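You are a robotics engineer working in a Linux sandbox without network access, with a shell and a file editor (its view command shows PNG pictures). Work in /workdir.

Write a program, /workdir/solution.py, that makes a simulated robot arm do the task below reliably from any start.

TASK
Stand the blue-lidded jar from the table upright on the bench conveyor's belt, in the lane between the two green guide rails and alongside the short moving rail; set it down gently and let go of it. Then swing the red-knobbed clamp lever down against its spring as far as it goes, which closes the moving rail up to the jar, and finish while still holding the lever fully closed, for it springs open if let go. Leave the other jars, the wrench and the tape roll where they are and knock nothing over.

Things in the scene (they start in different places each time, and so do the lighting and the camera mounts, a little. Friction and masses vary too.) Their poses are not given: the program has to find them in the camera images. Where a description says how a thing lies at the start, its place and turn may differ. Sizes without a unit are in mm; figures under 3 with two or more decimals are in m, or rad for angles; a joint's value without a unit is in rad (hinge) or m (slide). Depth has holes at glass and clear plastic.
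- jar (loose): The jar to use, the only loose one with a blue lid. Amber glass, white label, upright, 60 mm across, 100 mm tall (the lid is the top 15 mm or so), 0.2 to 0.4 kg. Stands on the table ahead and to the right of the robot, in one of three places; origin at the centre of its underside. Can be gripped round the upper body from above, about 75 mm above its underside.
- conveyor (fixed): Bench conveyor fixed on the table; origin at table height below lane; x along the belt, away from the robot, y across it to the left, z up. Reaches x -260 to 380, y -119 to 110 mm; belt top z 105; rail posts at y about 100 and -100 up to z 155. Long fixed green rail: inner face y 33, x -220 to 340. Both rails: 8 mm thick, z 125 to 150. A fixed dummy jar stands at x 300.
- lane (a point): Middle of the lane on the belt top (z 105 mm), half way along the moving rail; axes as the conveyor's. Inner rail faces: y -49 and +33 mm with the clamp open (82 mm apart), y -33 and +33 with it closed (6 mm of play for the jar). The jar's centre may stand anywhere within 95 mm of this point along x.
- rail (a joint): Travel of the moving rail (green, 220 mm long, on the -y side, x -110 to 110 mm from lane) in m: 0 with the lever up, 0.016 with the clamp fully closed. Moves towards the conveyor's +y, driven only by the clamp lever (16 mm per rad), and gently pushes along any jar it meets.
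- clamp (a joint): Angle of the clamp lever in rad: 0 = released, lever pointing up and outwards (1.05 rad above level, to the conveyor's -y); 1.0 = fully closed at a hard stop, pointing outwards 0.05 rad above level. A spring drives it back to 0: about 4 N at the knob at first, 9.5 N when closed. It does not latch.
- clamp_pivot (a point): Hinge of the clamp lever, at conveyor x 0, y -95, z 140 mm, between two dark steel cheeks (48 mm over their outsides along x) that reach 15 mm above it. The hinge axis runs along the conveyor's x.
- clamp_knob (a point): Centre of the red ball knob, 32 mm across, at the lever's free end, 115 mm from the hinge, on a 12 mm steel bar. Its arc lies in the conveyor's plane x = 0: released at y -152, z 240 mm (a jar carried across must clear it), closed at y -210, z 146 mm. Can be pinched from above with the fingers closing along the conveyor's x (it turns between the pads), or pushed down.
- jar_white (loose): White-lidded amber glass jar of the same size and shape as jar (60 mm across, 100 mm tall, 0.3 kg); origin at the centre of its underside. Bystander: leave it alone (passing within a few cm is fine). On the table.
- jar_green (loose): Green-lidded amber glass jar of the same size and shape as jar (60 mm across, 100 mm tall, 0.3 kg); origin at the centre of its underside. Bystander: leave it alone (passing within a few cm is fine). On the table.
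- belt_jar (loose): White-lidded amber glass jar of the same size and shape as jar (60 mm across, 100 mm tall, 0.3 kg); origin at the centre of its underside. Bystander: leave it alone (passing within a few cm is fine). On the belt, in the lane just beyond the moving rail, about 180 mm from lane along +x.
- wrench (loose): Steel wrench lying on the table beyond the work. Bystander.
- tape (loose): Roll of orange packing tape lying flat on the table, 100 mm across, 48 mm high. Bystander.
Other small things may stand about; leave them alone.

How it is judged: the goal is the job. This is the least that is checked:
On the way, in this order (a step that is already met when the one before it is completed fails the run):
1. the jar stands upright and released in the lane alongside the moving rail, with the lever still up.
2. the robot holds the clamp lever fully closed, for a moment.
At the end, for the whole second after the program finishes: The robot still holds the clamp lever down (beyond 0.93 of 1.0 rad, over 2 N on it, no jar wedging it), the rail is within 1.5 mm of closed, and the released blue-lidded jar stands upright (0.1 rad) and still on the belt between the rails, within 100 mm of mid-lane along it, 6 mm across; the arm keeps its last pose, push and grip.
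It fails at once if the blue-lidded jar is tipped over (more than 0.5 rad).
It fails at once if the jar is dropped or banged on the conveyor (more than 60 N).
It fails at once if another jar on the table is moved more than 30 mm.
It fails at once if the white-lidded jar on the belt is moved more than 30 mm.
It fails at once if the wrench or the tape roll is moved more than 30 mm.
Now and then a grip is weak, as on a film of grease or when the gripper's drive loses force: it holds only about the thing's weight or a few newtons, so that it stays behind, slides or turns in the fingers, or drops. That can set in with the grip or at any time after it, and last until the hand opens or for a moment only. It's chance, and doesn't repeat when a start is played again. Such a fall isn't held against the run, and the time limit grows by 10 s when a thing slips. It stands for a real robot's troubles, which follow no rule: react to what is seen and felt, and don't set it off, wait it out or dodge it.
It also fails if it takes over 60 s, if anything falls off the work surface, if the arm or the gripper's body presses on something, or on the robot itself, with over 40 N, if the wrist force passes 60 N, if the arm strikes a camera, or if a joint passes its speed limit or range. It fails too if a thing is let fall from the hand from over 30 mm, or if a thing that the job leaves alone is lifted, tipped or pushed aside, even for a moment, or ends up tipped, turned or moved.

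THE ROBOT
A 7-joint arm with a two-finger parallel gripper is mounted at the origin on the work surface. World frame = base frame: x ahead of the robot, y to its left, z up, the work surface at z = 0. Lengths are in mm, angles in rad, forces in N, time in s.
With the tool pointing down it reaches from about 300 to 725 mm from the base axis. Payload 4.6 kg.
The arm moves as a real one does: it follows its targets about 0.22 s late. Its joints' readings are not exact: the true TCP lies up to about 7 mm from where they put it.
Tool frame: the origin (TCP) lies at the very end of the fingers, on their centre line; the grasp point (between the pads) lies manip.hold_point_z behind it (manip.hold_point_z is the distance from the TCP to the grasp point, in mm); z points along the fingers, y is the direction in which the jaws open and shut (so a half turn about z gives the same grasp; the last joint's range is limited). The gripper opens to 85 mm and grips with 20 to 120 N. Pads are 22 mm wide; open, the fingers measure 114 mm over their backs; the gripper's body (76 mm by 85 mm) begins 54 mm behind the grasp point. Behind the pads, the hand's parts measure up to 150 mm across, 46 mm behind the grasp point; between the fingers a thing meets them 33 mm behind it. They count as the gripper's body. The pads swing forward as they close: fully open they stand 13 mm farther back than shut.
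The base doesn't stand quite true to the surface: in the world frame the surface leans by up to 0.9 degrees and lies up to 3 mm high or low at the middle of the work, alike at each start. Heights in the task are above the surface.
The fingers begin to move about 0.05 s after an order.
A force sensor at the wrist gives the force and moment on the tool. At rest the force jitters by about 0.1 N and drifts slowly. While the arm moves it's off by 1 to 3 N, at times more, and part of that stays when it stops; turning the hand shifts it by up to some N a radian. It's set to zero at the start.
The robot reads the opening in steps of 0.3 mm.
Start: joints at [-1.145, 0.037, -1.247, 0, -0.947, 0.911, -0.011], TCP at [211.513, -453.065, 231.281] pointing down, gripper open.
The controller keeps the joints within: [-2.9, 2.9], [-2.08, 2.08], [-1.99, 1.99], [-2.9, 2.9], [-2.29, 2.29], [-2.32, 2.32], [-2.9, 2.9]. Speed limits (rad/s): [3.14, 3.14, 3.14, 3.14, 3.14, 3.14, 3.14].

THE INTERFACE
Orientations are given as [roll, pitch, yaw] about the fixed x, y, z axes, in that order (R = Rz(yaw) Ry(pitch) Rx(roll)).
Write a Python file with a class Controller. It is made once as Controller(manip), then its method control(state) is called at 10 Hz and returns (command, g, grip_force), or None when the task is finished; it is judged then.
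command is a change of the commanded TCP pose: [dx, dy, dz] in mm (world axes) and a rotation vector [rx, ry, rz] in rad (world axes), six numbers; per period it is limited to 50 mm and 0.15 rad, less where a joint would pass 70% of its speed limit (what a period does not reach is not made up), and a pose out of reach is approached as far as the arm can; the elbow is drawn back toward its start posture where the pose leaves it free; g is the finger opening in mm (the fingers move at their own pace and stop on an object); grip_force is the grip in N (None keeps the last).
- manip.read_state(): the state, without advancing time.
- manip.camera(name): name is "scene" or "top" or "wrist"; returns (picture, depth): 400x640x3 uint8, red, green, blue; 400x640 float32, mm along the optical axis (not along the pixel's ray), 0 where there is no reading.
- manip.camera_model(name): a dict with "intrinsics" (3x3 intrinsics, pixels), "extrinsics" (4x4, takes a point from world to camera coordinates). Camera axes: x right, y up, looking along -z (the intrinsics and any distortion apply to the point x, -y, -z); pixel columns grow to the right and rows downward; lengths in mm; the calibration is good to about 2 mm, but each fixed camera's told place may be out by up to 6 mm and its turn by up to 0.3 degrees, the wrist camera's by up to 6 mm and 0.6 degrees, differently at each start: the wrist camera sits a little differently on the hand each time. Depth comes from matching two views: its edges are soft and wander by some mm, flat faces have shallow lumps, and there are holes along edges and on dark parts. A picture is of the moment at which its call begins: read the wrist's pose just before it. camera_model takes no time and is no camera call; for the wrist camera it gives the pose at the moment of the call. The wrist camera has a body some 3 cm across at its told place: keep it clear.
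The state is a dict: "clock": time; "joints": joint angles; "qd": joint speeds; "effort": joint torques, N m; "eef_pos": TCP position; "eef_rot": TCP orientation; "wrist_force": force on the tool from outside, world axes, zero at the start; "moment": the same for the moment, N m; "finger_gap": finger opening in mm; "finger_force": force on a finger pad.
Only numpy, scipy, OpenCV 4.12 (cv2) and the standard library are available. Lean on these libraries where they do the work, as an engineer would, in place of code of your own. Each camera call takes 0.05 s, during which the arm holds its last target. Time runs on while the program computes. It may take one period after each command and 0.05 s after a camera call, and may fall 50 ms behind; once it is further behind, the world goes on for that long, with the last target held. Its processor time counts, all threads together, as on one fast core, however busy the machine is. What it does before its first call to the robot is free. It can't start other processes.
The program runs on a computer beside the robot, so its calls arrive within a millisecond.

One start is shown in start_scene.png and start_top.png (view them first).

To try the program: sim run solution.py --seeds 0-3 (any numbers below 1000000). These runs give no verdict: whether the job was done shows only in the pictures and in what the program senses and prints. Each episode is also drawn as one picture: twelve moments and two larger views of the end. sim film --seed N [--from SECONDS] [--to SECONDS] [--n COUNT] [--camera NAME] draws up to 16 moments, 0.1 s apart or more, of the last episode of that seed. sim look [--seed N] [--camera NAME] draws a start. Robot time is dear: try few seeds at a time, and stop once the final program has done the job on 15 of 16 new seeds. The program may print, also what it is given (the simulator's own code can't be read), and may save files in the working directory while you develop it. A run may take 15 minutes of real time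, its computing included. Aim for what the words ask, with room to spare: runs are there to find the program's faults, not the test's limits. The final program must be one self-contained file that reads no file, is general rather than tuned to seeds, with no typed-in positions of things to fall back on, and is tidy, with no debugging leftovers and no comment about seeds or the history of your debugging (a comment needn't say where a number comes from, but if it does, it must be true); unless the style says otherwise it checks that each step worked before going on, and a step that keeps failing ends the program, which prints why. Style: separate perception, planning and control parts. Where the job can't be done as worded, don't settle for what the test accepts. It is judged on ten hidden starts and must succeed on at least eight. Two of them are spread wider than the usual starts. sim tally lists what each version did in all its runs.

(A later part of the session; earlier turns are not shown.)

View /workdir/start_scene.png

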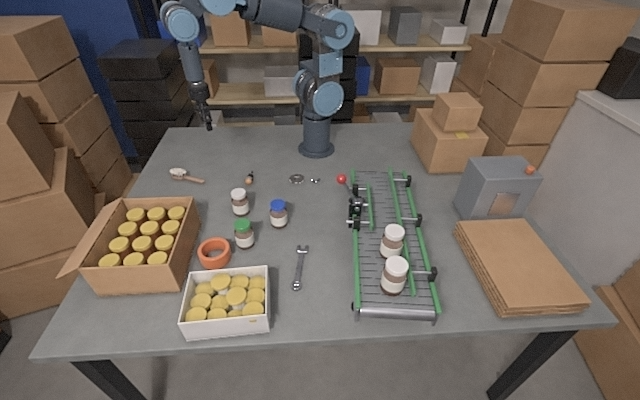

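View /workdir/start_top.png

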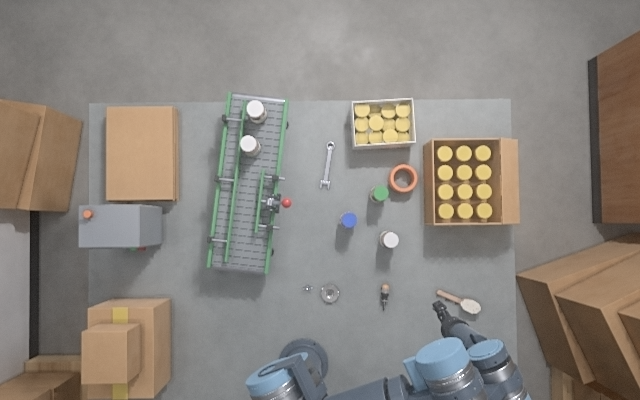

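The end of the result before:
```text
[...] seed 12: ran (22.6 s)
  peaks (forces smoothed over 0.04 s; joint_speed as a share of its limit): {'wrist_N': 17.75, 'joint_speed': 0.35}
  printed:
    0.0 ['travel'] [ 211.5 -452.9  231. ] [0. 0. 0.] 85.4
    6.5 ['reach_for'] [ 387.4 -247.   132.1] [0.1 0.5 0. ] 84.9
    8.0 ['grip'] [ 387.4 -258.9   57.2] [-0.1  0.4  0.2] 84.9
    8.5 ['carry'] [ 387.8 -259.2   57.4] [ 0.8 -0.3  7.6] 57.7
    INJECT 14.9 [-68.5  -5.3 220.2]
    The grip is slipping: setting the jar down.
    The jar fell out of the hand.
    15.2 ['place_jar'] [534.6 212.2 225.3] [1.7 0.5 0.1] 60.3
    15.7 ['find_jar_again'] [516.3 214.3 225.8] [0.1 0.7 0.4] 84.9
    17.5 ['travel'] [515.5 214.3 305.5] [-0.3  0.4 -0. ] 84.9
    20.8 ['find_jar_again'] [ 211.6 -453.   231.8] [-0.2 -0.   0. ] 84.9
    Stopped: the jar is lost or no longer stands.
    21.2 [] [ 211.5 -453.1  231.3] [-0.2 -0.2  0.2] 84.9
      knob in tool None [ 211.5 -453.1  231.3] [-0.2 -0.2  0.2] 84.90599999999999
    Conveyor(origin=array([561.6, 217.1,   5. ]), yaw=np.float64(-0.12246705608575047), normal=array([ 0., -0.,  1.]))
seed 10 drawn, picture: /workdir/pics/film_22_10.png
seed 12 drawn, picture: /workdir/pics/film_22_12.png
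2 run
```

```bash
cd /workdir; sim film --seed 12 --from 14.9 --to 16.0 --n 12 --camera wrist; cp $(ls -t pics/part* | head -1) a.png
```

View /workdir/a.png

```text
picture: /workdir/pics/part_2_12.png
```

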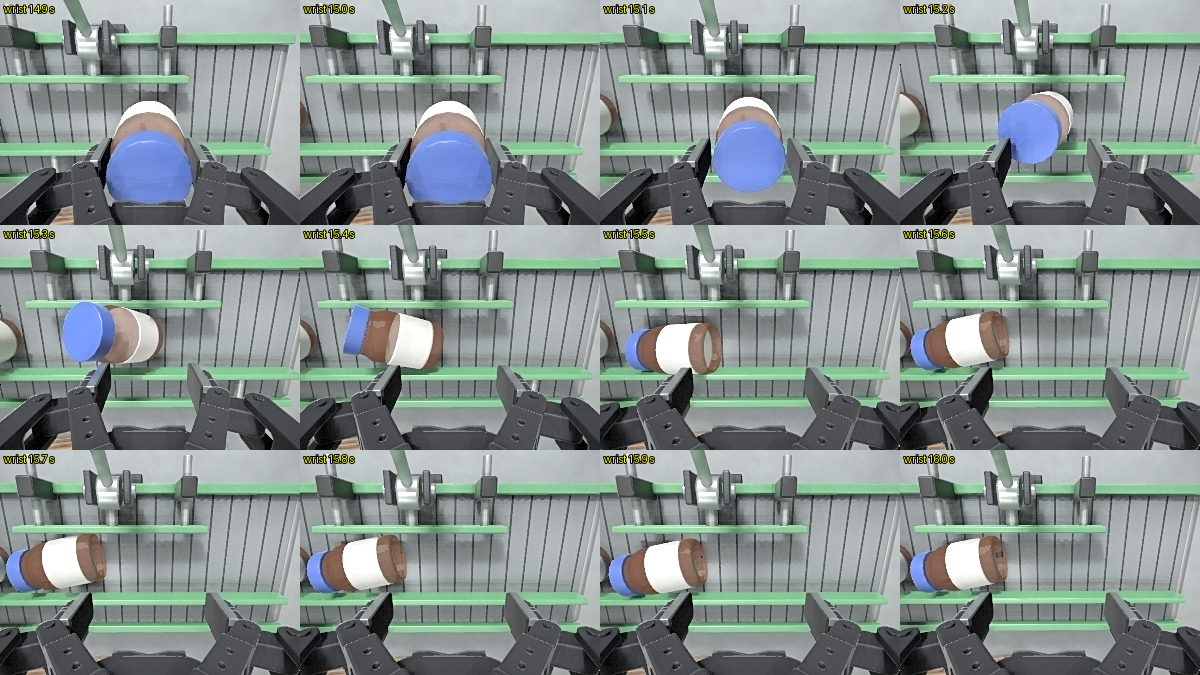

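```bash
cd /workdir; python3 - <<'E'
import pickle,glob,numpy as np
A=np.array([[np.hypot(*s['eef_pos'][:2]),s['eef_pos'][2],s['joints'][2]] for f in glob.glob('data/log*') for s,*_ in pickle.load(open(f,'rb'))])
for r in range(300,480,20):
    B=A[(abs(A[:,0]-r)<10)]
    if len(B): print(B[B[:,1].argmin()].round(2))
from ed import ed
s=open('solution.py').read()
a=s.index('    height = RAIL_TOP_Z + 12\n');b=s.index('    poses = []\n')
ed((s[a:b],'''    low, high = BELT_Z + CARRY_CLEARANCE, BELT_Z + 45
    entry, goal = conveyor.to_world([[ENTRY_X, LANE_Y, low], [0.0, LANE_Y, low]])
    if on_conveyor(conveyor, underside):
        lifted = underside + CARRY_CLEARANCE * UP
        entry = conveyor.to_world([conveyor.to_local(underside)[0], LANE_Y, low])
        legs = [([underside, lifted], 60.0), ([lifted, entry], 90.0)]
    else:
        route = table_map.route(underside, conveyor.to_world([ENTRY_X, STAGING_Y, 0.0]))
        over_edge = conveyor.to_world([[ENTRY_X, STAGING_Y, high], [ENTRY_X, -95.0, high]])
        legs = [([underside, route[0]], 60.0), (route, 120.0), ([route[-1], *over_edge, entry], 140.0)]
    legs.append(([entry, goal], 90.0))
'''),
('CARRY_CLEARANCE = 50.0          # under the jar: more than it can slide while still held','CARRY_CLEARANCE = 18.0          # a jar that slips from this height lands still between the fingers'),
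('self.grown(heights, 56), self.grown(heights, 112) - 130','self.grown(heights, 64), self.grown(heights, 112) - 100'),
('np.maximum(self.to_clear[tuple(self.cell(path).T)], elbow_room)','np.maximum(1.1 * self.to_clear[tuple(self.cell(path).T)], elbow_room)'),
('np.clip(350 - np.linalg.norm(path, axis=1), 0, 50)','np.clip(380 - np.linalg.norm(path, axis=1), 0, 80)'),
('STAGING_Y = -185.0','STAGING_Y = -190.0'),
('''        slipping = False
        for pose in carry_plan(self.table_map, conveyor, underside, arm.pos, arm.rot):
            yield arm.command(*pose)
''','''        slipping, sag = False, 0.0
        for pos, rot in carry_plan(self.table_map, conveyor, underside, arm.pos, arm.rot):
            yield arm.command(pos + sag * UP, rot)
'''),
('''                continue
            for place in''','''                continue
            if held:
                sag = max(sag, seated - held.centre[2])
            for place in'''),
('yield arm.command(place, arm.rot)','yield arm.command(np.r_[place[:2], max(place[2], arm.pos[2])], arm.rot)'),
('''        longest = 0.0
        for _ in range(70):''','''        longest = 0.0
        for _ in range(90):'''),
('''            if held:
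                hang = JAR''','''            before = hang
            if held:
                hang = JAR'''),
('''                yield arm.command(np.r_[arm.pos[:2], arm.measured[2] + 0.5], arm.rot)
''','''                yield arm.command(np.r_[arm.pos[:2], max(arm.pos[2], arm.measured[2] + 0.5)], arm.rot)
'''),
('''            descent = gap if slid and gap < 0 else np.clip(0.45 * (gap - 2.5), 0.5, 18.0)
''','''            # A jar that is still sliding may be caught again anywhere down to its lid.
            sure_gap = gap - (JAR_HEIGHT - hang) if slid and hang - before > 1 else gap
            descent = gap if slid and gap < 0 else np.clip(0.45 * (sure_gap - 2.5), 0.5, 18.0)
'''),
('The jar is carried over clear, flat ground','The jar is carried low over clear ground'),
)
import re
s=open('inj.py').read()
s=re.sub(r'CASES=.*','CASES={533:(lambda n,l:n>=3,63,1),452:(lambda n,l:n>=16,63,1),561:(lambda n,l:l[0]>-110 and l[1]>-30,60.4,99),641:(lambda n,l:n>=18,60.4,99)}',s)
open('inj.py','w').write(s)
E
sim run inj.py --seeds 10-13
```

```text
[329.11 133.93  -1.87]
[337.25 127.28  -1.87]
[366.53 111.92  -1.84]
[382.2  109.12  -1.81]
[408.31 108.16  -1.74]
[426.31  57.22  -1.78]
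[439.58 110.06  -1.65]
[465.97  56.71  -1.67]
seed 10: ran (36.35 s)
  peaks (forces smoothed over 0.04 s; joint_speed as a share of its limit): {'wrist_N': 23.11, 'joint_speed': 0.34}
  printed:
    0.0 ['travel'] [ 211.5 -452.9  231. ] [0. 0. 0.] 85.4
    6.0 ['reach_for'] [ 376.2 -244.9  129.5] [ 0.5  0.7 -0.1] 84.9
    7.5 ['grip'] [ 378.3 -251.6   57.8] [0.3 0.5 0.4] 84.9
    8.0 ['carry'] [ 378.6 -251.8   57.9] [ 1.1 -0.3  3.4] 57.4
    INJECT 8.4 [-104.7 -415.1   61.8]
    The grip is slipping: setting the jar down.
    8.7 ['set_down'] [ 378.5 -251.7   74.4] [0.1 0.5 0. ] 57.1
    8.8 ['place_jar'] [ 378.4 -251.7   77.4] [ 0.1  0.7 -3.2] 51.8
    9.3 ['find_jar_again'] [ 378.4 -251.7   78.7] [ 0.3  0.5 -0.3] 84.9
      lid [-104.8 -409.9  100.6] 0.01
    The jar is not in the lane yet.
    10.7 ['reach_for'] [ 378.4 -251.7  157.9] [ 0.2  0.6 -0.2] 84.9
    12.4 ['grip'] [ 379.2 -247.2   57.8] [0.4 0.4 0.2] 84.9
    12.9 ['carry'] [ 379.5 -247.4   57.8] [ 1.2 -0.   5.2] 57.4
    21.6 ['set_down'] [531.5 139.4 185.4] [ 0.6  0.5 -3. ] 57.4
    23.8 ['place_jar'] [533.9 139.1 166.7] [-2.7 -0.7 13.3] 57.4
    24.2 ['find_jar_again'] [533.9 139.2 167. ] [0.1 0.4 0. ] 84.9
      lid [  0.2  -6.7 205.1] 0.018
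    25.6 ['close_clamp'] [533.5 139.1 247. ] [ 0.5  0.4 -0.3] 84.9
    27.4 ['push_lever'] [521.4  34.6 287.6] [ 0.4 -0.2 -0.3] 0.0
    The jar stands in the lane and the lever is held against its stop.
    34.9 [] [502.2 -65.  164.4] [-4.9 -7.8 21. ] 0.0
      knob in tool [-1.9  1.1 17.4] [502.2 -65.  164.4] [-4.9 -7.8 21. ] 0.0
    Conveyor(origin=array([533.6, 148. ,   4.4]), yaw=np.float64(-0.1252092767851003), normal=array([ 0., -0.,  1.]))
seed 11: ran (44.0 s)
  peaks (forces smoothed over 0.04 s; joint_speed as a share of its limit): {'wrist_N': 25.86, 'joint_speed': 0.39}
  printed:
    0.0 ['travel'] [ 211.5 -452.9  231. ] [0. 0. 0.] 85.4
    7.2 ['reach_for'] [ 594.2 -329.2  131.6] [0.4 0.3 0.4] 84.9
    8.9 ['grip'] [ 605.3 -334.1   58.4] [ 0.3 -0.  -0. ] 84.9
    9.4 ['carry'] [ 604.5 -333.6   58.6] [ 0.5  0.2 -2.3] 57.4
    INJECT 11.75 [ 263.6 -533.    79. ]
    The grip is slipping: setting the jar down.
    12.1 ['set_down'] [ 635.4 -246.5   78.4] [1.3 1.4 0.1] 57.1
    12.2 ['place_jar'] [ 632.6 -251.8   78.8] [ 0.5 -0.  -0.1] 51.8
    12.7 ['find_jar_again'] [ 626.9 -260.9   79.2] [ 0.2 -0.1  0. ] 84.9
      lid [ 275.6 -516.1  100.8] 0.002
    The jar is not in the lane yet.
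    14.1 ['reach_for'] [ 626.3 -260.9  158.6] [ 0.  -0.1 -0.1] 84.9
    17.5 ['grip'] [ 630.9 -260.7   59.2] [-0.7  0.2  0. ] 84.9
    18.0 ['carry'] [ 631.  -260.7   59.5] [ 0.3 -0.2  4.2] 57.1
    29.4 ['set_down'] [450.1 289.9 189.2] [-0.7  0.3 -2.6] 56.3
    31.1 ['place_jar'] [452.3 289.4 175.5] [-0.8  0.4 -2.2] 56.3
    31.6 ['find_jar_again'] [452.3 289.4 176.2] [-0.9  0.7  0.2] 84.9
      lid [ -0.8  -7.3 204.7] 0.02
    33.0 ['close_clamp'] [452.1 289.2 256.2] [-0.7  0.2 -0.2] 84.9
    34.6 ['push_lever'] [434.3 186.3 292.2] [-0.8  2.3  0.1] 0.0
    The jar stands in the lane and the lever is held against its stop.
    42.5 [] [413.6  85.9 165.8] [-1.9 -9.1 24.2] 0.0
      knob in tool [-1.8  0.  16.3] [413.6  85.9 165.8] [-1.9 -9.1 24.2] 0.0
    Conveyor(origin=array([452.4, 297.7,   8.2]), yaw=np.float64(-0.18150496782325426), normal=array([ 0., -0.,  1.]))
seed 12: ran (38.8 s)
  peaks (forces smoothed over 0.04 s; joint_speed as a share of its limit): {'wrist_N': 22.42, 'joint_speed': 0.34}
  printed:
    0.0 ['travel'] [ 211.5 -452.9  231. ] [0. 0. 0.] 85.4
    6.5 ['reach_for'] [ 387.4 -247.   132.1] [0.1 0.5 0. ] 84.9
    8.0 ['grip'] [ 387.4 -258.9   57.2] [-0.1  0.4  0.2] 84.9
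    8.5 ['carry'] [ 387.8 -259.2   57.4] [ 0.8 -0.3  7.6] 57.7
    INJECT 16.25 [-107.9   -6.3  181.1]
    The grip is slipping: setting the jar down.
    16.6 ['set_down'] [480.2 218.5 186.6] [1.1 0.8 0.5] 60.3
    16.7 ['place_jar'] [475.4 218.7 187.1] [-0.8 -0.2  0.1] 60.3
    17.1 ['find_jar_again'] [467.8 219.7 187.4] [-0.1  0.7 -0.1] 84.9
      lid [-85.6 -11.1 204.6] 0.021
    The jar is not in the lane yet.
    18.5 ['reach_for'] [467.5 219.8 266.9] [-0.2  0.7 -0.2] 84.9
    20.4 ['grip'] [475.9 213.6 166.8] [-0.1  0.6  0.4] 84.9
    20.9 ['carry'] [476.4 213.7 167.3] [0.4 1.  3.5] 57.4
    23.9 ['set_down'] [559.2 208.5 186. ] [-0.2  0.6 -2.8] 57.4
    26.4 ['place_jar'] [561.5 208.3 167.2] [-2.3 -0.3 12.3] 57.4
    26.8 ['find_jar_again'] [561.3 208.3 167.5] [-0.2  0.4  0.2] 84.9
      lid [  0.6  -6.  204.8] 0.021
    28.1 ['close_clamp'] [561.  208.2 247.5] [-0.   0.7  0.1] 84.9
    29.9 ['push_lever'] [548.4 103.5 288.1] [0.  0.2 0. ] 0.0
    The jar stands in the lane and the lever is held against its stop.
    37.4 [] [532.9   3.2 165.1] [-4.9 -4.1 21.3] 0.0
      knob in tool [-1.6  0.7 18.5] [532.9   3.2 165.1] [-4.9 -4.1 21.3] 0.0
    Conveyor(origin=array([561.6, 217.1,   5. ]), yaw=np.float64(-0.12246705608575047), normal=array([ 0., -0.,  1.]))
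seed 13: ran (41.85 s)
  peaks (forces smoothed over 0.04 s; joint_speed as a share of its limit): {'wrist_N': 25.29, 'joint_speed': 0.31}
  printed:
    0.0 ['travel'] [ 211.5 -452.9  231. ] [0. 0. 0.] 85.4
    7.2 ['reach_for'] [ 464.2 -329.9  133.4] [0.7 1.2 0.2] 84.9
    8.7 ['grip'] [ 460.7 -337.1   57.1] [0.6 0.6 0.2] 84.9
    9.2 ['carry'] [ 461.  -337.4   57.4] [1.4 0.3 4.9] 57.4
    INJECT 11.85 [-186.4 -484.5   81.7]
    The grip is slipping: setting the jar down.
    12.2 ['set_down'] [ 384.6 -268.1   78.5] [-0.   2.7 -0.3] 60.3
    12.3 ['place_jar'] [ 389.9 -271.8   78.8] [-0.6  0.9 -0.2] 60.3
    12.7 ['find_jar_again'] [ 397.8 -276.6   79.3] [ 0.6  1.  -0.1] 84.9
      lid [-210.3 -473.8   98.7] 0.004
    The jar is not in the lane yet.
    14.0 ['reach_for'] [ 398.1 -276.8  158.6] [ 0.7  0.9 -0.1] 84.9
    15.8 ['grip'] [ 390.6 -270.6   57.7] [ 0.8  0.9 -0.1] 84.9
    16.2 ['carry'] [ 391.  -270.9   58. ] [1.3 0.1 8.7] 57.4
    25.5 ['set_down'] [639.2 175.7 187.1] [ 0.6  0.5 -4. ] 57.4
    28.5 ['place_jar'] [641.7 175.7 167.5] [-1.4  0.4  9. ] 57.4
    28.9 ['find_jar_again'] [641.5 175.6 168.2] [0.6 0.8 0. ] 84.9
      lid [  0.3  -6.1 203.8] 0.013
    30.4 ['close_clamp'] [641.3 175.6 248. ] [ 0.8  1.  -0.2] 84.9
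    32.1 ['push_lever'] [632.2  70.8 289.4] [ 0.9  2.6 -1.5] 0.0
    The jar stands in the lane and the lever is held against its stop.
    40.4 [] [621.5 -29.1 164.7] [-5.4 -2.  22.6] 0.0
      knob in tool [-2.   0.2 17.9] [621.5 -29.1 164.7] [-5.4 -2.  22.6] 0.0
    Conveyor(origin=array([641.7, 184. ,   6.2]), yaw=np.float64(-0.0885288704291182), normal=array([ 0., -0.,  1.]))
seed 10 drawn, picture: /workdir/pics/film_26_10.png
seed 11 drawn, picture: /workdir/pics/film_26_11.png
seed 12 drawn, picture: /workdir/pics/film_26_12.png
seed 13 drawn, picture: /workdir/pics/film_26_13.png
4 run
```

```bash
cd /workdir; python3 lg.py data/log452*.pkl 17.3 31.4 | awk 'NR<16||NR%3==0||NR>80'
```

```text
17.30 ['reach_for'] [ 630.6 -260.6   61.5] [ 630.6 -260.4   58.2] [-0.9  0.3  0.1] 84.9 0.0 0
17.40 ['reach_for'] [ 630.7 -260.6   59.8] [ 630.6 -260.4   58.2] [-0.9  0.3  0.2] 84.9 0.0 0
17.50 ['grip'] [ 630.9 -260.7   59.2] [ 630.6 -260.4   58.2] [-0.7  0.2  0. ] 84.9 0.0 0
17.60 ['grip'] [ 631.1 -260.7   58.9] [ 630.6 -260.4   59.7] [-0.4  0.3 -0.1] 79.6 0.0 0
17.70 ['grip'] [ 631.1 -260.8   58.8] [ 630.6 -260.4   59.7] [-0.4  0.   0.2] 65.7 0.0 0
17.80 ['grip'] [ 631.3 -260.9   59.5] [ 630.6 -260.4   59.7] [-0.5  0.2  9.3] 57.4 46.9 0
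17.90 ['grip'] [ 631.3 -260.8   59.5] [ 630.6 -260.4   59.7] [ 0.6 -0.4  6.3] 57.1 46.6 0
18.00 ['carry'] [ 631.  -260.7   59.5] [ 630.6 -260.4   60.6] [ 0.3 -0.2  4.2] 57.1 46.9 0
18.10 ['carry'] [ 630.7 -260.6   59.5] [ 630.6 -260.4   63.6] [-0.4 -0.   0.9] 57.1 47.6 [-0.2 -0.1 42.2] 0.01
18.25 ['carry'] [ 630.5 -260.5   59.8] [ 630.6 -260.4   68.7] [-0.5  0.6 -2.7] 57.1 48.3 [-0.4 -0.3 42.1] 0.01
18.40 ['carry'] [ 630.4 -260.5   61.5] [ 630.6 -260.4   73.9] [-0.5  0.3 -2.8] 57.1 48.3 [ 0.  -0.6 42.1] 0.01
18.55 ['carry'] [ 630.5 -260.5   65.8] [ 630.6 -260.4   76.9] [-0.6  0.1 -2.5] 57.1 48.3 [-0.2 -0.1 42.1] 0.01
18.70 ['carry'] [ 630.7 -260.6   71. ] [ 630.6 -260.4   77.7] [-0.5  0.1 -1.4] 58.5 19.2 [-0.1 -0.3 41.7] 0.01
18.85 ['carry'] [ 630.7 -260.6   75. ] [ 631.7 -258.2   77.8] [-0.6  0.4 -2.2] 56.3 49.8 [-0.1 -0.2 38.8] 0.01
19.00 ['carry'] [ 630.7 -260.6   77. ] [ 635.5 -250.1   77.8] [-0.9  0.2 -2.5] 56.3 49.8 [-0.2 -0.1 38.9] 0.01
19.45 ['carry'] [ 638.2 -243.    78.5] [ 643.8 -200.1   78.4] [-1.6 -0.1 -2.7] 56.3 49.8 [ 0.3 -0.4 38.8] 0.01
19.90 ['carry'] [ 642.9 -192.6   78.9] [ 630.2 -148.6   79. ] [-0.5 -0.5 -2.5] 56.3 49.8 [ 0.1 -0.3 38.8] 0.01
20.35 ['carry'] [ 626.8 -142.1   79.5] [ 603.4 -102.1   79.6] [-0.6  0.  -1.6] 56.3 49.8 [ 0.1 -0.2 38.8] 0.01
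20.80 ['carry'] [598.2 -97.   80.1] [561.7 -70.5  85.4] [-0.7  0.5 -2.4] 56.3 49.8 [-0.2 -0.2 38.9] 0.01
21.25 ['carry'] [554.3 -70.7  87.6] [508.7 -68.   92. ] [-0.1  1.  -2.2] 56.3 49.8 [-0.2 -0.4 38.9] 0.01
21.70 ['carry'] [501.5 -67.5  92.6] [455.2 -66.5  90.1] [-1.   0.6 -2.5] 56.3 49.8 [-0.1 -0.5 38.9] 0.01
22.15 ['carry'] [448.4 -64.1  89.2] [405.8 -49.   87.8] [-0.5  0.2 -2. ] 56.3 49.8 [ 0.1 -0.5 38.9] 0.01
22.60 ['carry'] [400.8 -45.   92.6] [368.8 -22.1 115.7] [-0.9  0.3 -2.9] 56.3 49.8 [ 0.1 -0.4 38.9] 0.01
23.05 ['carry'] [364.7 -17.9 120. ] [334.9  11.1 140.9] [-1.5  0.4 -2.4] 56.3 49.8 [ 0.2 -0.3 38.9] 0.01
23.50 ['carry'] [331.4  17.1 143.6] [307.9  55.  155.3] [-0.7  0.6 -2.8] 56.3 49.8 [-0.2 -0.3 38.9] 0.01
23.95 ['carry'] [304.9  61.6 156.3] [287.6 104.2 161.7] [-0.6  0.4 -2.2] 56.3 49.8 [ 0.1 -0.1 38.9] 0.01
24.40 ['carry'] [283.1 109.9 161.8] [262.4 137.8 164.2] [-0.6  0.7 -3. ] 56.3 49.8 [ 0.1 -0.2 38.9] 0.01
24.85 ['carry'] [262.5 137.1 164.5] [261.1 139.3 176.9] [-1.3  0.1 -2.7] 56.3 49.8 [-0.1 -0.5 38.9] 0.01
25.30 ['carry'] [261.5 139.  185.9] [265.3 155.6 216.3] [-1.3  0.  -3. ] 56.3 49.8 [ 0.  -0.3 38.9] 0.01
25.75 ['carry'] [267.4 164.3 215.6] [276.1 214.4 216.8] [-0.5  0.6 -2.3] 56.3 49.8 [ 0.1 -0.1 38.9] 0.01
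26.20 ['carry'] [278.  222.1 216.7] [286.4 271.5 204.9] [ 0.1 -0.  -2.1] 56.3 49.8 [ 0.2 -0.3 38.9] 0.01
26.65 ['carry'] [288.2 278.9 202.9] [294.4 315.9 191.4] [-0.4 -0.2 -1.6] 56.3 49.8 [ 0.2 -0.3 38.9] 0.01
27.10 ['carry'] [294.4 315.1 191.8] [303.3 316.9 190.6] [-0.7  0.5 -2.5] 56.3 49.8 [ 0.1 -0.5 38.9] 0.01
27.55 ['carry'] [308.9 315.9 190.8] [340.8 310.  190.2] [-1.3  0.5 -2.7] 56.3 49.8 [ 0.3 -0.3 38.9] 0.01
28.00 ['carry'] [346.3 309.1 190.4] [380.1 302.8 189.7] [-1.2  1.3 -2.5] 56.3 49.8 [-0.1 -0.3 38.9] 0.01
28.45 ['carry'] [385.6 301.9 190. ] [419.5 295.6 189.3] [-0.8  1.  -2.8] 56.3 49.8 [ 0.3 -0.4 38.9] 0.01
28.90 ['carry'] [424.9 294.7 189.6] [450.4 289.9 189. ] [-0.3 -0.2 -2.2] 56.3 49.8 [-0.1 -0.3 38.9] 0.01
29.05 ['carry'] [436.9 292.4 189.4] [452.2 289.6 189. ] [-0.7  0.6 -2.4] 56.3 49.8 [-0.1 -0.3 38.9] 0.01
29.20 ['carry'] [445.7 290.7 189.3] [452.2 289.6 189. ] [-0.5  0.5 -2.3] 56.3 49.8 [-0.1 -0.3 38.9] 0.01
29.35 ['set_down'] [450.1 289.9 189.2] [452.2 289.6 188.5] [-0.7  0.3 -2.6] 56.3 49.8 [-0.1 -0.4 38.9] 0.01
29.50 ['set_down'] [451.6 289.6 189.2] [452.2 289.6 183.2] [-1.   0.2 -2.4] 56.3 49.8 [-0.1 -0.5 38.9] 0.01
29.65 ['set_down'] [452.1 289.5 189. ] [452.2 289.6 180.3] [-0.9  0.4 -2.3] 56.3 49.8 [-0.1 -0.5 38.9] 0.01
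29.80 ['set_down'] [452.4 289.5 186.5] [452.2 289.6 178.8] [-0.7  0.9 -2.2] 56.3 49.8 [ 0.2 -0.3 38.8] 0.01
29.95 ['set_down'] [452.3 289.4 182.8] [452.2 289.6 177.9] [-0.8  0.4 -2. ] 56.3 49.8 [ 0.2 -0.3 38.8] 0.01
30.10 ['set_down'] [452.3 289.4 180.3] [452.2 289.6 177.4] [-1.   0.4 -2.3] 56.3 49.8 [ 0.1 -0.2 38.9] 0.01
30.25 ['set_down'] [452.3 289.4 178.9] [452.2 289.6 176.9] [-0.8  0.3 -2.2] 56.3 49.8 [ 0.1 -0.5 38.9] 0.01
30.40 ['set_down'] [452.3 289.4 178.1] [452.2 289.6 176.4] [-0.7  0.2 -2.3] 56.3 49.8 [-0.1 -0.4 38.9] 0.01
30.55 ['set_down'] [452.3 289.4 177.5] [452.2 289.6 175.9] [-0.7  0.4 -2.3] 56.3 49.8 [ 0.1 -0.2 38.9] 0.01
30.70 ['set_down'] [452.3 289.4 177. ] [452.2 289.6 175.4] [-0.8  0.4 -2.1] 56.3 49.8 [ 0.2 -0.4 38.8] 0.01
30.85 ['set_down'] [452.3 289.4 176.4] [452.2 289.6 174.9] [-0.8  0.4 -2. ] 56.3 49.8 [ 0.1 -0.1 38.9] 0.01
31.00 ['set_down'] [452.3 289.4 175.9] [452.2 289.6 176.4] [-0.7  0.4 -2.1] 56.3 49.8 [-0.3 -0.6 38.9] 0.01
31.15 ['place_jar'] [452.3 289.4 175.5] [452.2 289.6 176.4] [-0.8  0.4 -2.2] 56.3 49.8 0
31.25 ['place_jar'] [452.3 289.4 175.5] [452.2 289.6 176.4] [-0.7  0.1  0.4] 62.2 0.0 0
31.35 ['place_jar'] [452.3 289.4 175.6] [452.2 289.6 176.4] [-0.7  0.4  0.4] 76.1 0.0 0
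```

```bash
cd /workdir; python3 - <<'E'
from ed import ed
ed(('landed = slid and (arm.measured - ground) @ normal - hang < 2.0','landed = slid and load > -TOUCH_FORCE and (arm.measured - ground) @ normal - hang < 2.0'),
('''        print("The jar stands in the lane and the lever is held against its stop.")''',
'''        print(f"The jar stands in the lane; the lever is held on its stop with {self.arm.force[2]:.0f} N.")'''),
('''            if stands_in_lane(self.conveyor, lid):
''','''            if stands_in_lane(self.conveyor, lid):
                x, y, _ = self.conveyor.to_local(lid.centre)
                print(f"The jar is released {x:.0f} mm along and {y:.0f} mm across from mid-lane.")
'''),
('''        elbow_room = np.clip(380 - np.linalg.norm(path, axis=1), 0, 80)     # low and close, it folds to its limit
''','''        # Low and close to the base, the elbow would fold to its limit.
        elbow_room = np.clip(380 - np.linalg.norm(path, axis=1), 0, 80)
'''))
E
sim run solution.py --seeds 1000-1007
```

```text
seed 1000: ran (37.2 s)
  peaks (forces smoothed over 0.04 s; joint_speed as a share of its limit): {'wrist_N': 24.53, 'joint_speed': 0.34}
  printed:
    The jar is released 0 mm along and -6 mm across from mid-lane.
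    The jar stands in the lane; the lever is held on its stop with 22 N.
seed 1001: ran (34.4 s)
  peaks (forces smoothed over 0.04 s; joint_speed as a share of its limit): {'wrist_N': 23.48, 'joint_speed': 0.3}
  printed:
    The jar is released -0 mm along and -7 mm across from mid-lane.
    The jar stands in the lane; the lever is held on its stop with 22 N.
seed 1002: ran (34.45 s)
  peaks (forces smoothed over 0.04 s; joint_speed as a share of its limit): {'wrist_N': 24.99, 'joint_speed': 0.35}
  printed:
    The jar is released -0 mm along and -7 mm across from mid-lane.
    The jar stands in the lane; the lever is held on its stop with 24 N.
seed 1003: ran (31.75 s)
  peaks (forces smoothed over 0.04 s; joint_speed as a share of its limit): {'wrist_N': 19.43, 'joint_speed': 0.31}
  printed:
    The jar is released 1 mm along and -6 mm across from mid-lane.
    The jar stands in the lane; the lever is held on its stop with 17 N.
seed 1004: ran (33.7 s)
  peaks (forces smoothed over 0.04 s; joint_speed as a share of its limit): {'wrist_N': 27.71, 'joint_speed': 0.31}
  printed:
    The jar is released -1 mm along and -8 mm across from mid-lane.
    The jar stands in the lane; the lever is held on its stop with 25 N.
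seed 1005: ran (33.85 s)
  peaks (forces smoothed over 0.04 s; joint_speed as a share of its limit): {'wrist_N': 24.38, 'joint_speed': 0.3}
  printed:
    The jar is released 0 mm along and -7 mm across from mid-lane.
    The jar stands in the lane; the lever is held on its stop with 23 N.
seed 1006: ran (35.95 s)
  peaks (forces smoothed over 0.04 s; joint_speed as a share of its limit): {'wrist_N': 24.06, 'joint_speed': 0.32}
  printed:
    The jar is released -0 mm along and -8 mm across from mid-lane.
    The jar stands in the lane; the lever is held on its stop with 23 N.
seed 1007: ran (34.15 s)
  peaks (forces smoothed over 0.04 s; joint_speed as a share of its limit): {'wrist_N': 25.3, 'joint_speed': 0.35}
  printed:
    The jar is released 0 mm along and -7 mm across from mid-lane.
    The jar stands in the lane; the lever is held on its stop with 24 N.
seed 1000 drawn, picture: /workdir/pics/film_34_1000.png
seed 1001 drawn, picture: /workdir/pics/film_34_1001.png
seed 1002 drawn, picture: /workdir/pics/film_34_1002.png
seed 1003 drawn, picture: /workdir/pics/film_34_1003.png
seed 1004 drawn, picture: /workdir/pics/film_34_1004.png
seed 1005 drawn, picture: /workdir/pics/film_34_1005.png
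seed 1006 drawn, picture: /workdir/pics/film_34_1006.png
seed 1007 drawn, picture: /workdir/pics/film_34_1007.png
8 run
```

```bash
cd /workdir; sim run solution.py --seeds 1008-1015; python3 - <<'E'
import cv2,glob,numpy as np
for n,r in(('a',range(1000,1008)),('b',range(1008,1016))):
    T=[]
    for s in r:
        im=cv2.imread(glob.glob(f'pics/film_*_{s}.png')[-1])
        f=lambda x:cv2.resize(x,(300,225),interpolation=cv2.INTER_CUBIC)
        T.append(np.hstack([f(im[60:190,60:233]),f(im[510:640,960:1133]),cv2.resize(im[675:,:600],(300,225),interpolation=3),cv2.resize(im[765:1015,690:1090],(360,225),interpolation=3)]))
    cv2.imwrite(n+'.png',np.vstack(T))
E
sim tally
```

View /workdir/a.png

View /workdir/b.png

```text
seed 1008: ran (34.4 s)
  peaks (forces smoothed over 0.04 s; joint_speed as a share of its limit): {'wrist_N': 23.24, 'joint_speed': 0.31}
  printed:
    The jar is released 0 mm along and -7 mm across from mid-lane.
    The jar stands in the lane; the lever is held on its stop with 20 N.
seed 1009: ran (31.8 s)
  peaks (forces smoothed over 0.04 s; joint_speed as a share of its limit): {'wrist_N': 25.38, 'joint_speed': 0.34}
  printed:
    The jar is released 0 mm along and -7 mm across from mid-lane.
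    The jar stands in the lane; the lever is held on its stop with 24 N.
seed 1010: ran (32.3 s)
  peaks (forces smoothed over 0.04 s; joint_speed as a share of its limit): {'wrist_N': 24.97, 'joint_speed': 0.3}
  printed:
    The jar is released -0 mm along and -7 mm across from mid-lane.
    The jar stands in the lane; the lever is held on its stop with 24 N.
seed 1011: ran (33.17 s, 0.07 s of it while the program computed)
  peaks (forces smoothed over 0.04 s; joint_speed as a share of its limit): {'wrist_N': 25.73, 'joint_speed': 0.32}
  printed:
    The jar is released -0 mm along and -7 mm across from mid-lane.
    The jar stands in the lane; the lever is held on its stop with 24 N.
seed 1012: ran (31.3 s)
  peaks (forces smoothed over 0.04 s; joint_speed as a share of its limit): {'wrist_N': 26.09, 'joint_speed': 0.29}
  printed:
    The jar is released 0 mm along and -7 mm across from mid-lane.
    The jar stands in the lane; the lever is held on its stop with 23 N.
seed 1013: ran (36.25 s)
  peaks (forces smoothed over 0.04 s; joint_speed as a share of its limit): {'wrist_N': 23.04, 'joint_speed': 0.33}
  printed:
    The jar is released -0 mm along and -7 mm across from mid-lane.
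    The jar stands in the lane; the lever is held on its stop with 21 N.
seed 1014: ran (31.15 s)
  peaks (forces smoothed over 0.04 s; joint_speed as a share of its limit): {'wrist_N': 26.69, 'joint_speed': 0.29}
  printed:
    The jar is released 1 mm along and -6 mm across from mid-lane.
    The jar stands in the lane; the lever is held on its stop with 24 N.
seed 1015: ran (33.9 s)
  peaks (forces smoothed over 0.04 s; joint_speed as a share of its limit): {'wrist_N': 26.82, 'joint_speed': 0.33}
  printed:
    The jar is released 0 mm along and -7 mm across from mid-lane.
    The jar stands in the lane; the lever is held on its stop with 25 N.
seed 1008 drawn, picture: /workdir/pics/film_42_1008.png
seed 1009 drawn, picture: /workdir/pics/film_42_1009.png
seed 1010 drawn, picture: /workdir/pics/film_42_1010.png
seed 1011 drawn, picture: /workdir/pics/film_42_1011.png
seed 1012 drawn, picture: /workdir/pics/film_42_1012.png
seed 1013 drawn, picture: /workdir/pics/film_42_1013.png
seed 1014 drawn, picture: /workdir/pics/film_42_1014.png
seed 1015 drawn, picture: /workdir/pics/film_42_1015.png
8 run
version 1, cap.py: 6 runs, on seeds 0-5; peak wrist force 0 N, highest fall 0 mm, largest shift of a thing to be left alone 0 mm
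version 2, ex.py: 1 runs, on seeds 4; peak wrist force 18 N, highest fall 0 mm, largest shift of a thing to be left alone 0 mm
version 3, dev.py: 2 runs, on seeds 3-4; peak wrist force 26 N, highest fall 0 mm, largest shift of a thing to be left alone 0 mm
version 4, dev.py: 6 runs, on seeds 10-15; peak wrist force 32 N, highest fall 0 mm, largest shift of a thing to be left alone 0 mm
version 5, ex2.py: 1 runs, on seeds 13; peak wrist force 2 N, highest fall 0 mm, largest shift of a thing to be left alone 0 mm
version 6, inj.py: 4 runs, on seeds 10-13; peak wrist force 28 N, highest fall 117 mm, largest shift of a thing to be left alone 40 mm
version 7, inj.py: 2 runs, on seeds 10,12; peak wrist force 64 N, highest fall 45 mm, largest shift of a thing to be left alone 0 mm
version 8, inj.py: 4 runs, on seeds 10-13; peak wrist force 26 N, highest fall 13 mm, largest shift of a thing to be left alone 0 mm
version 9, solution.py as it stands: 16 runs, on seeds 1000-1015; peak wrist force 28 N, highest fall 0 mm, largest shift of a thing to be left alone 0 mm
```

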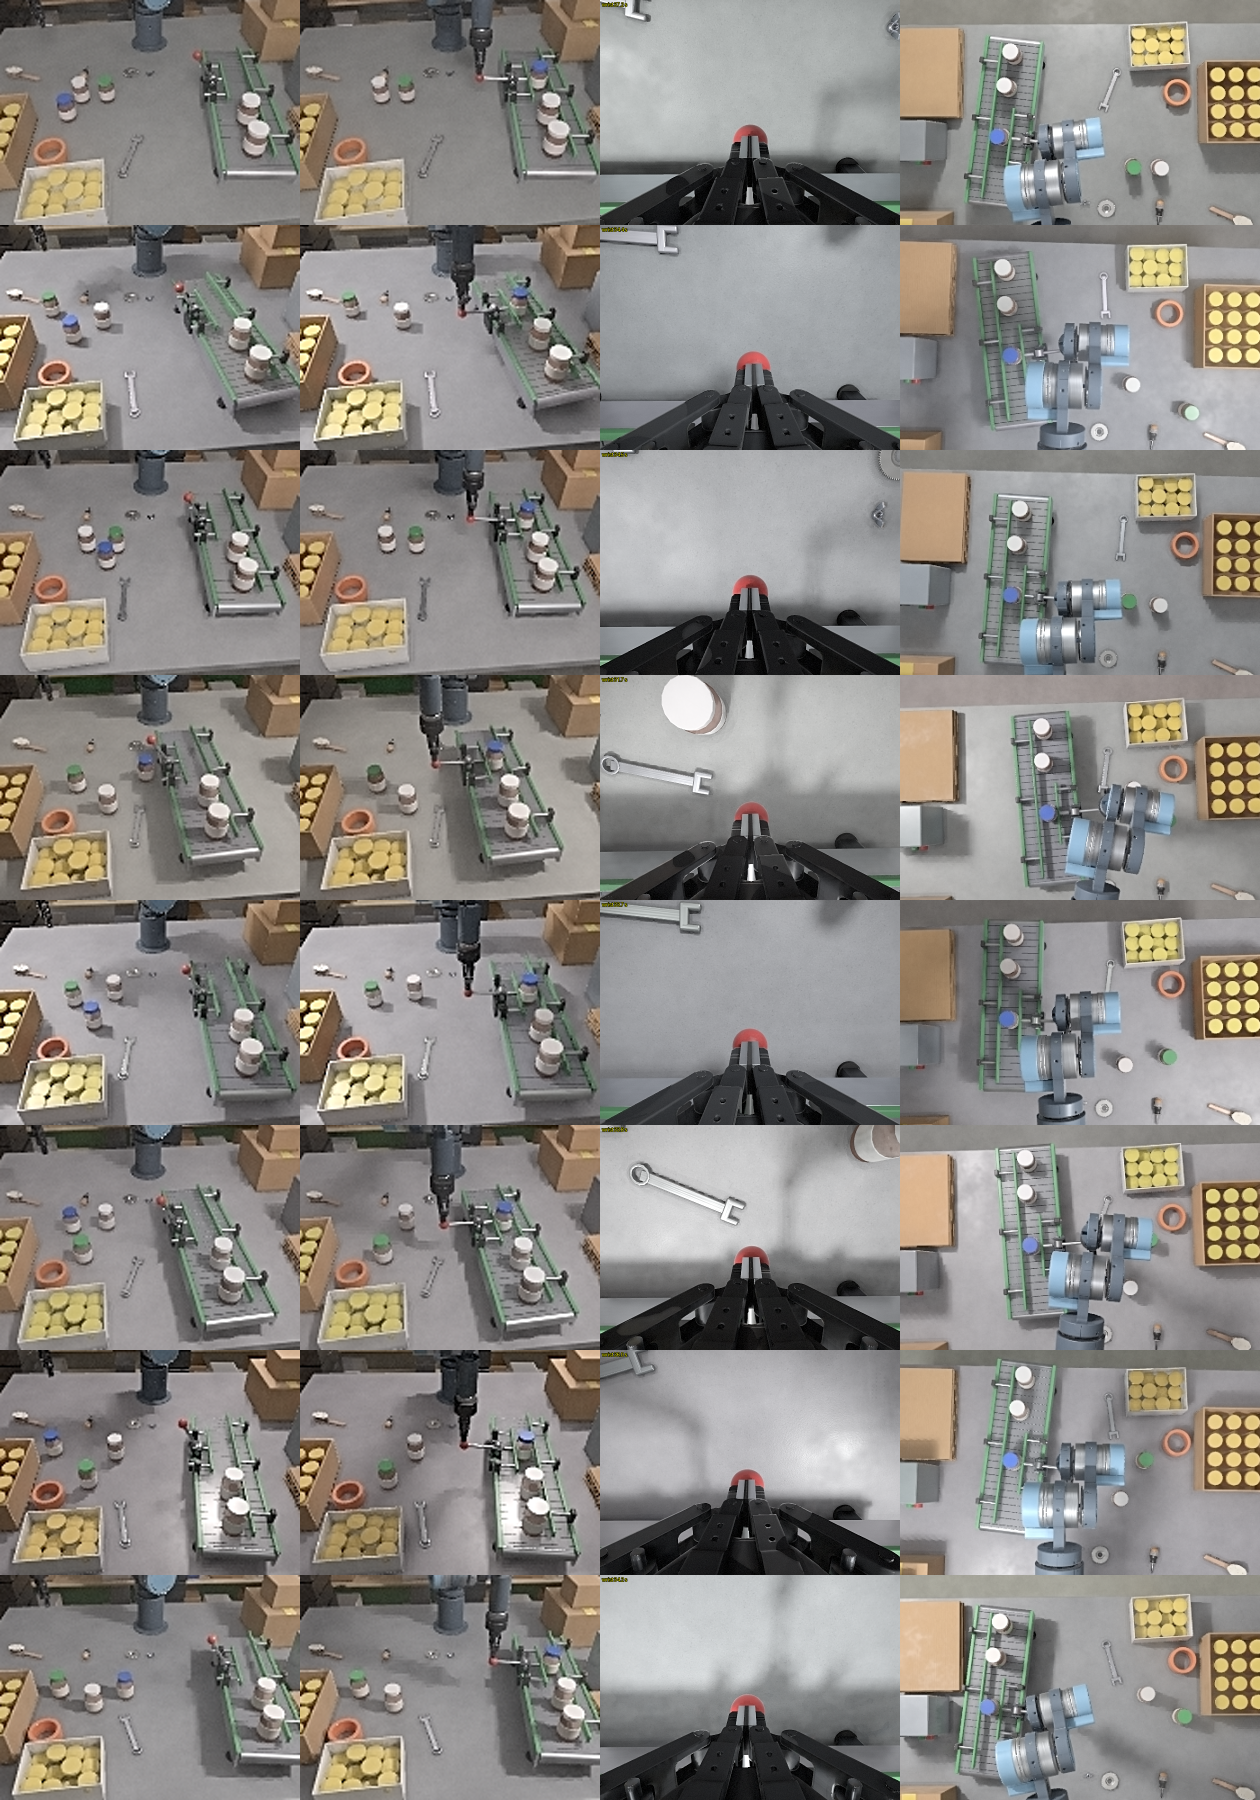

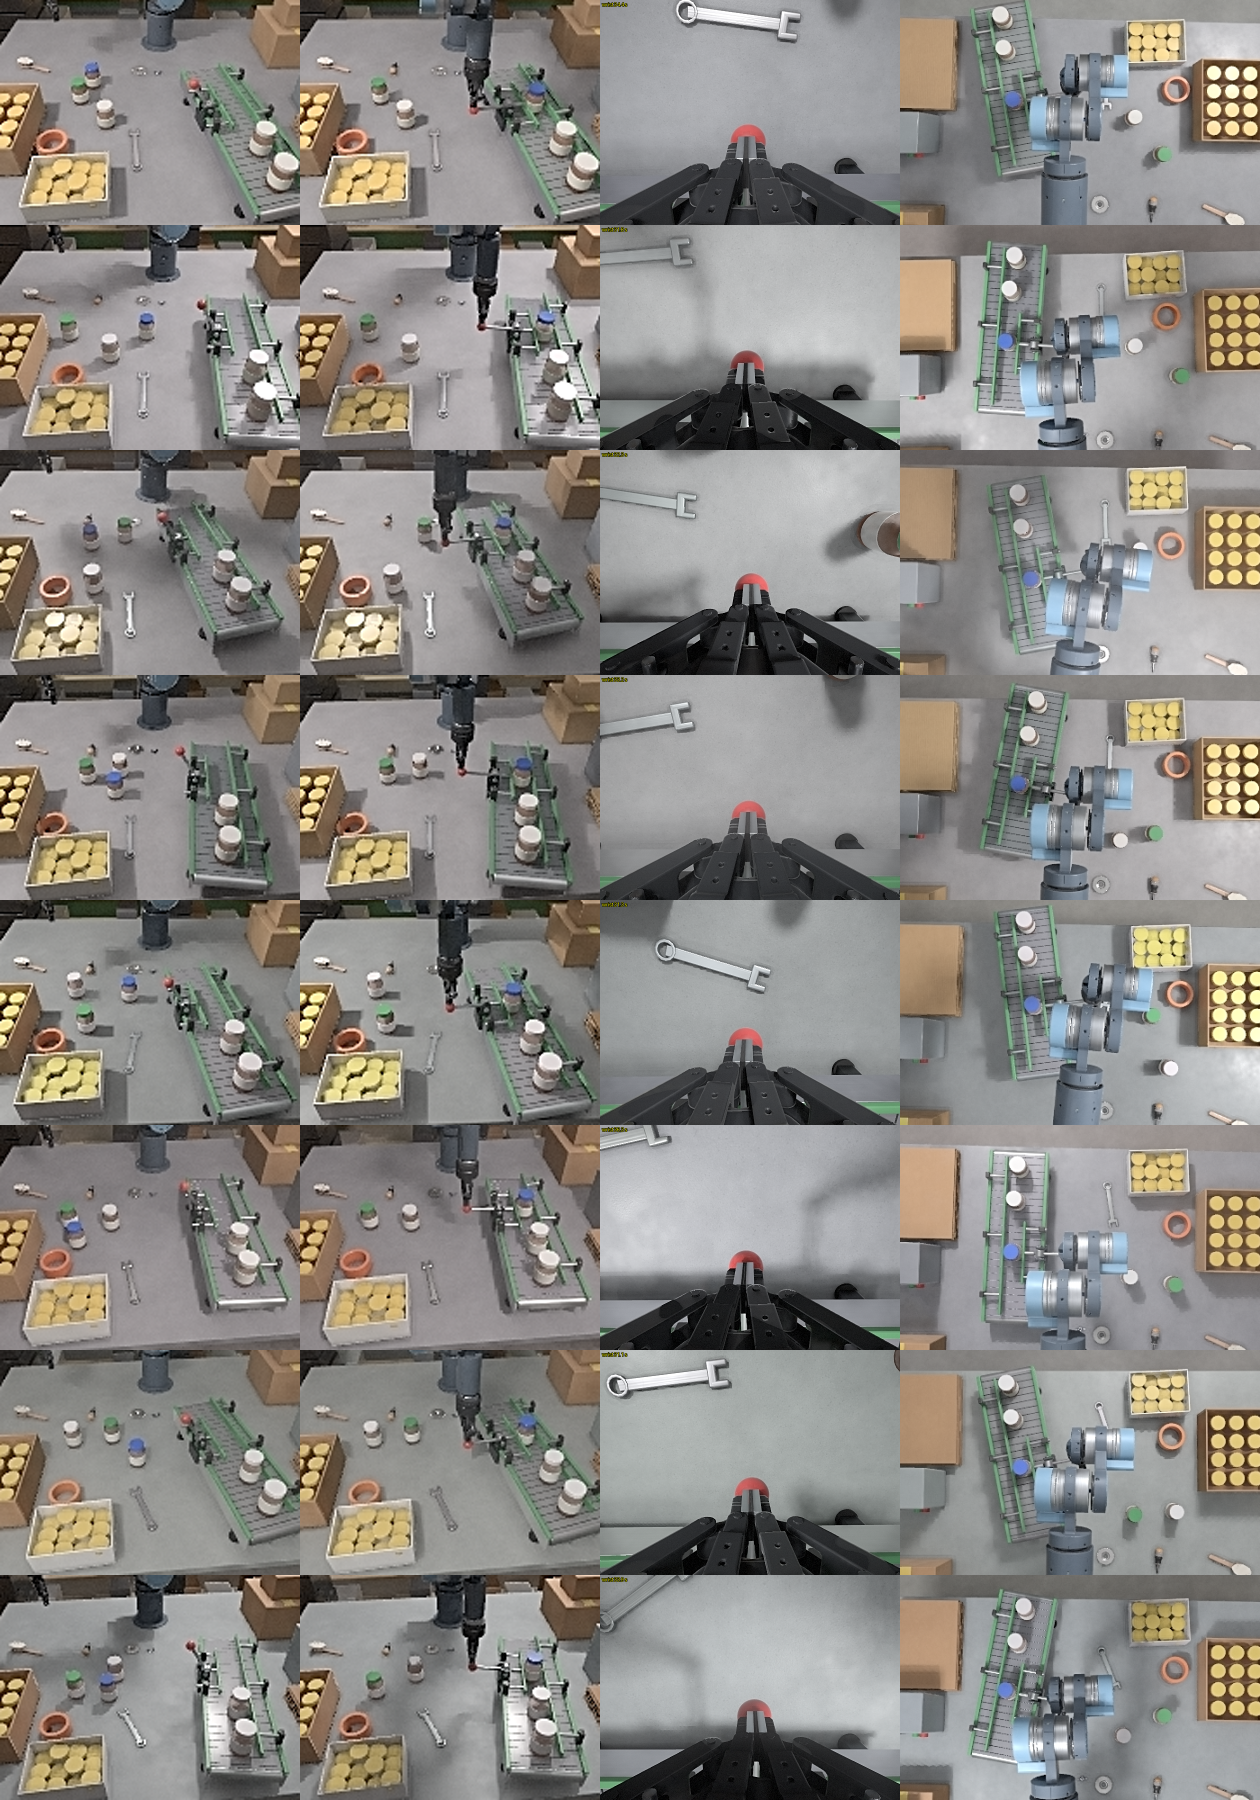

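```bash
cd /workdir; mkdir -p dev && mv cap.py ex.py ex2.py dev.py inj.py ed.py lg.py off.py v.py v2.py v3.py v4.py a.png b.png data dev/; grep -nEi 'seed|debug|open\(|pickle|^import|^from' solution.py; wc -l solution.py; ls
```

```text
8:from dataclasses import dataclass
10:import cv2
11:import numpy as np
12:from scipy import ndimage, sparse
13:from scipy.sparse.csgraph import dijkstra
14:from scipy.spatial.transform import Rotation
766 solution.py
dev
pics
solution.py
start_scene.png
start_top.png
```

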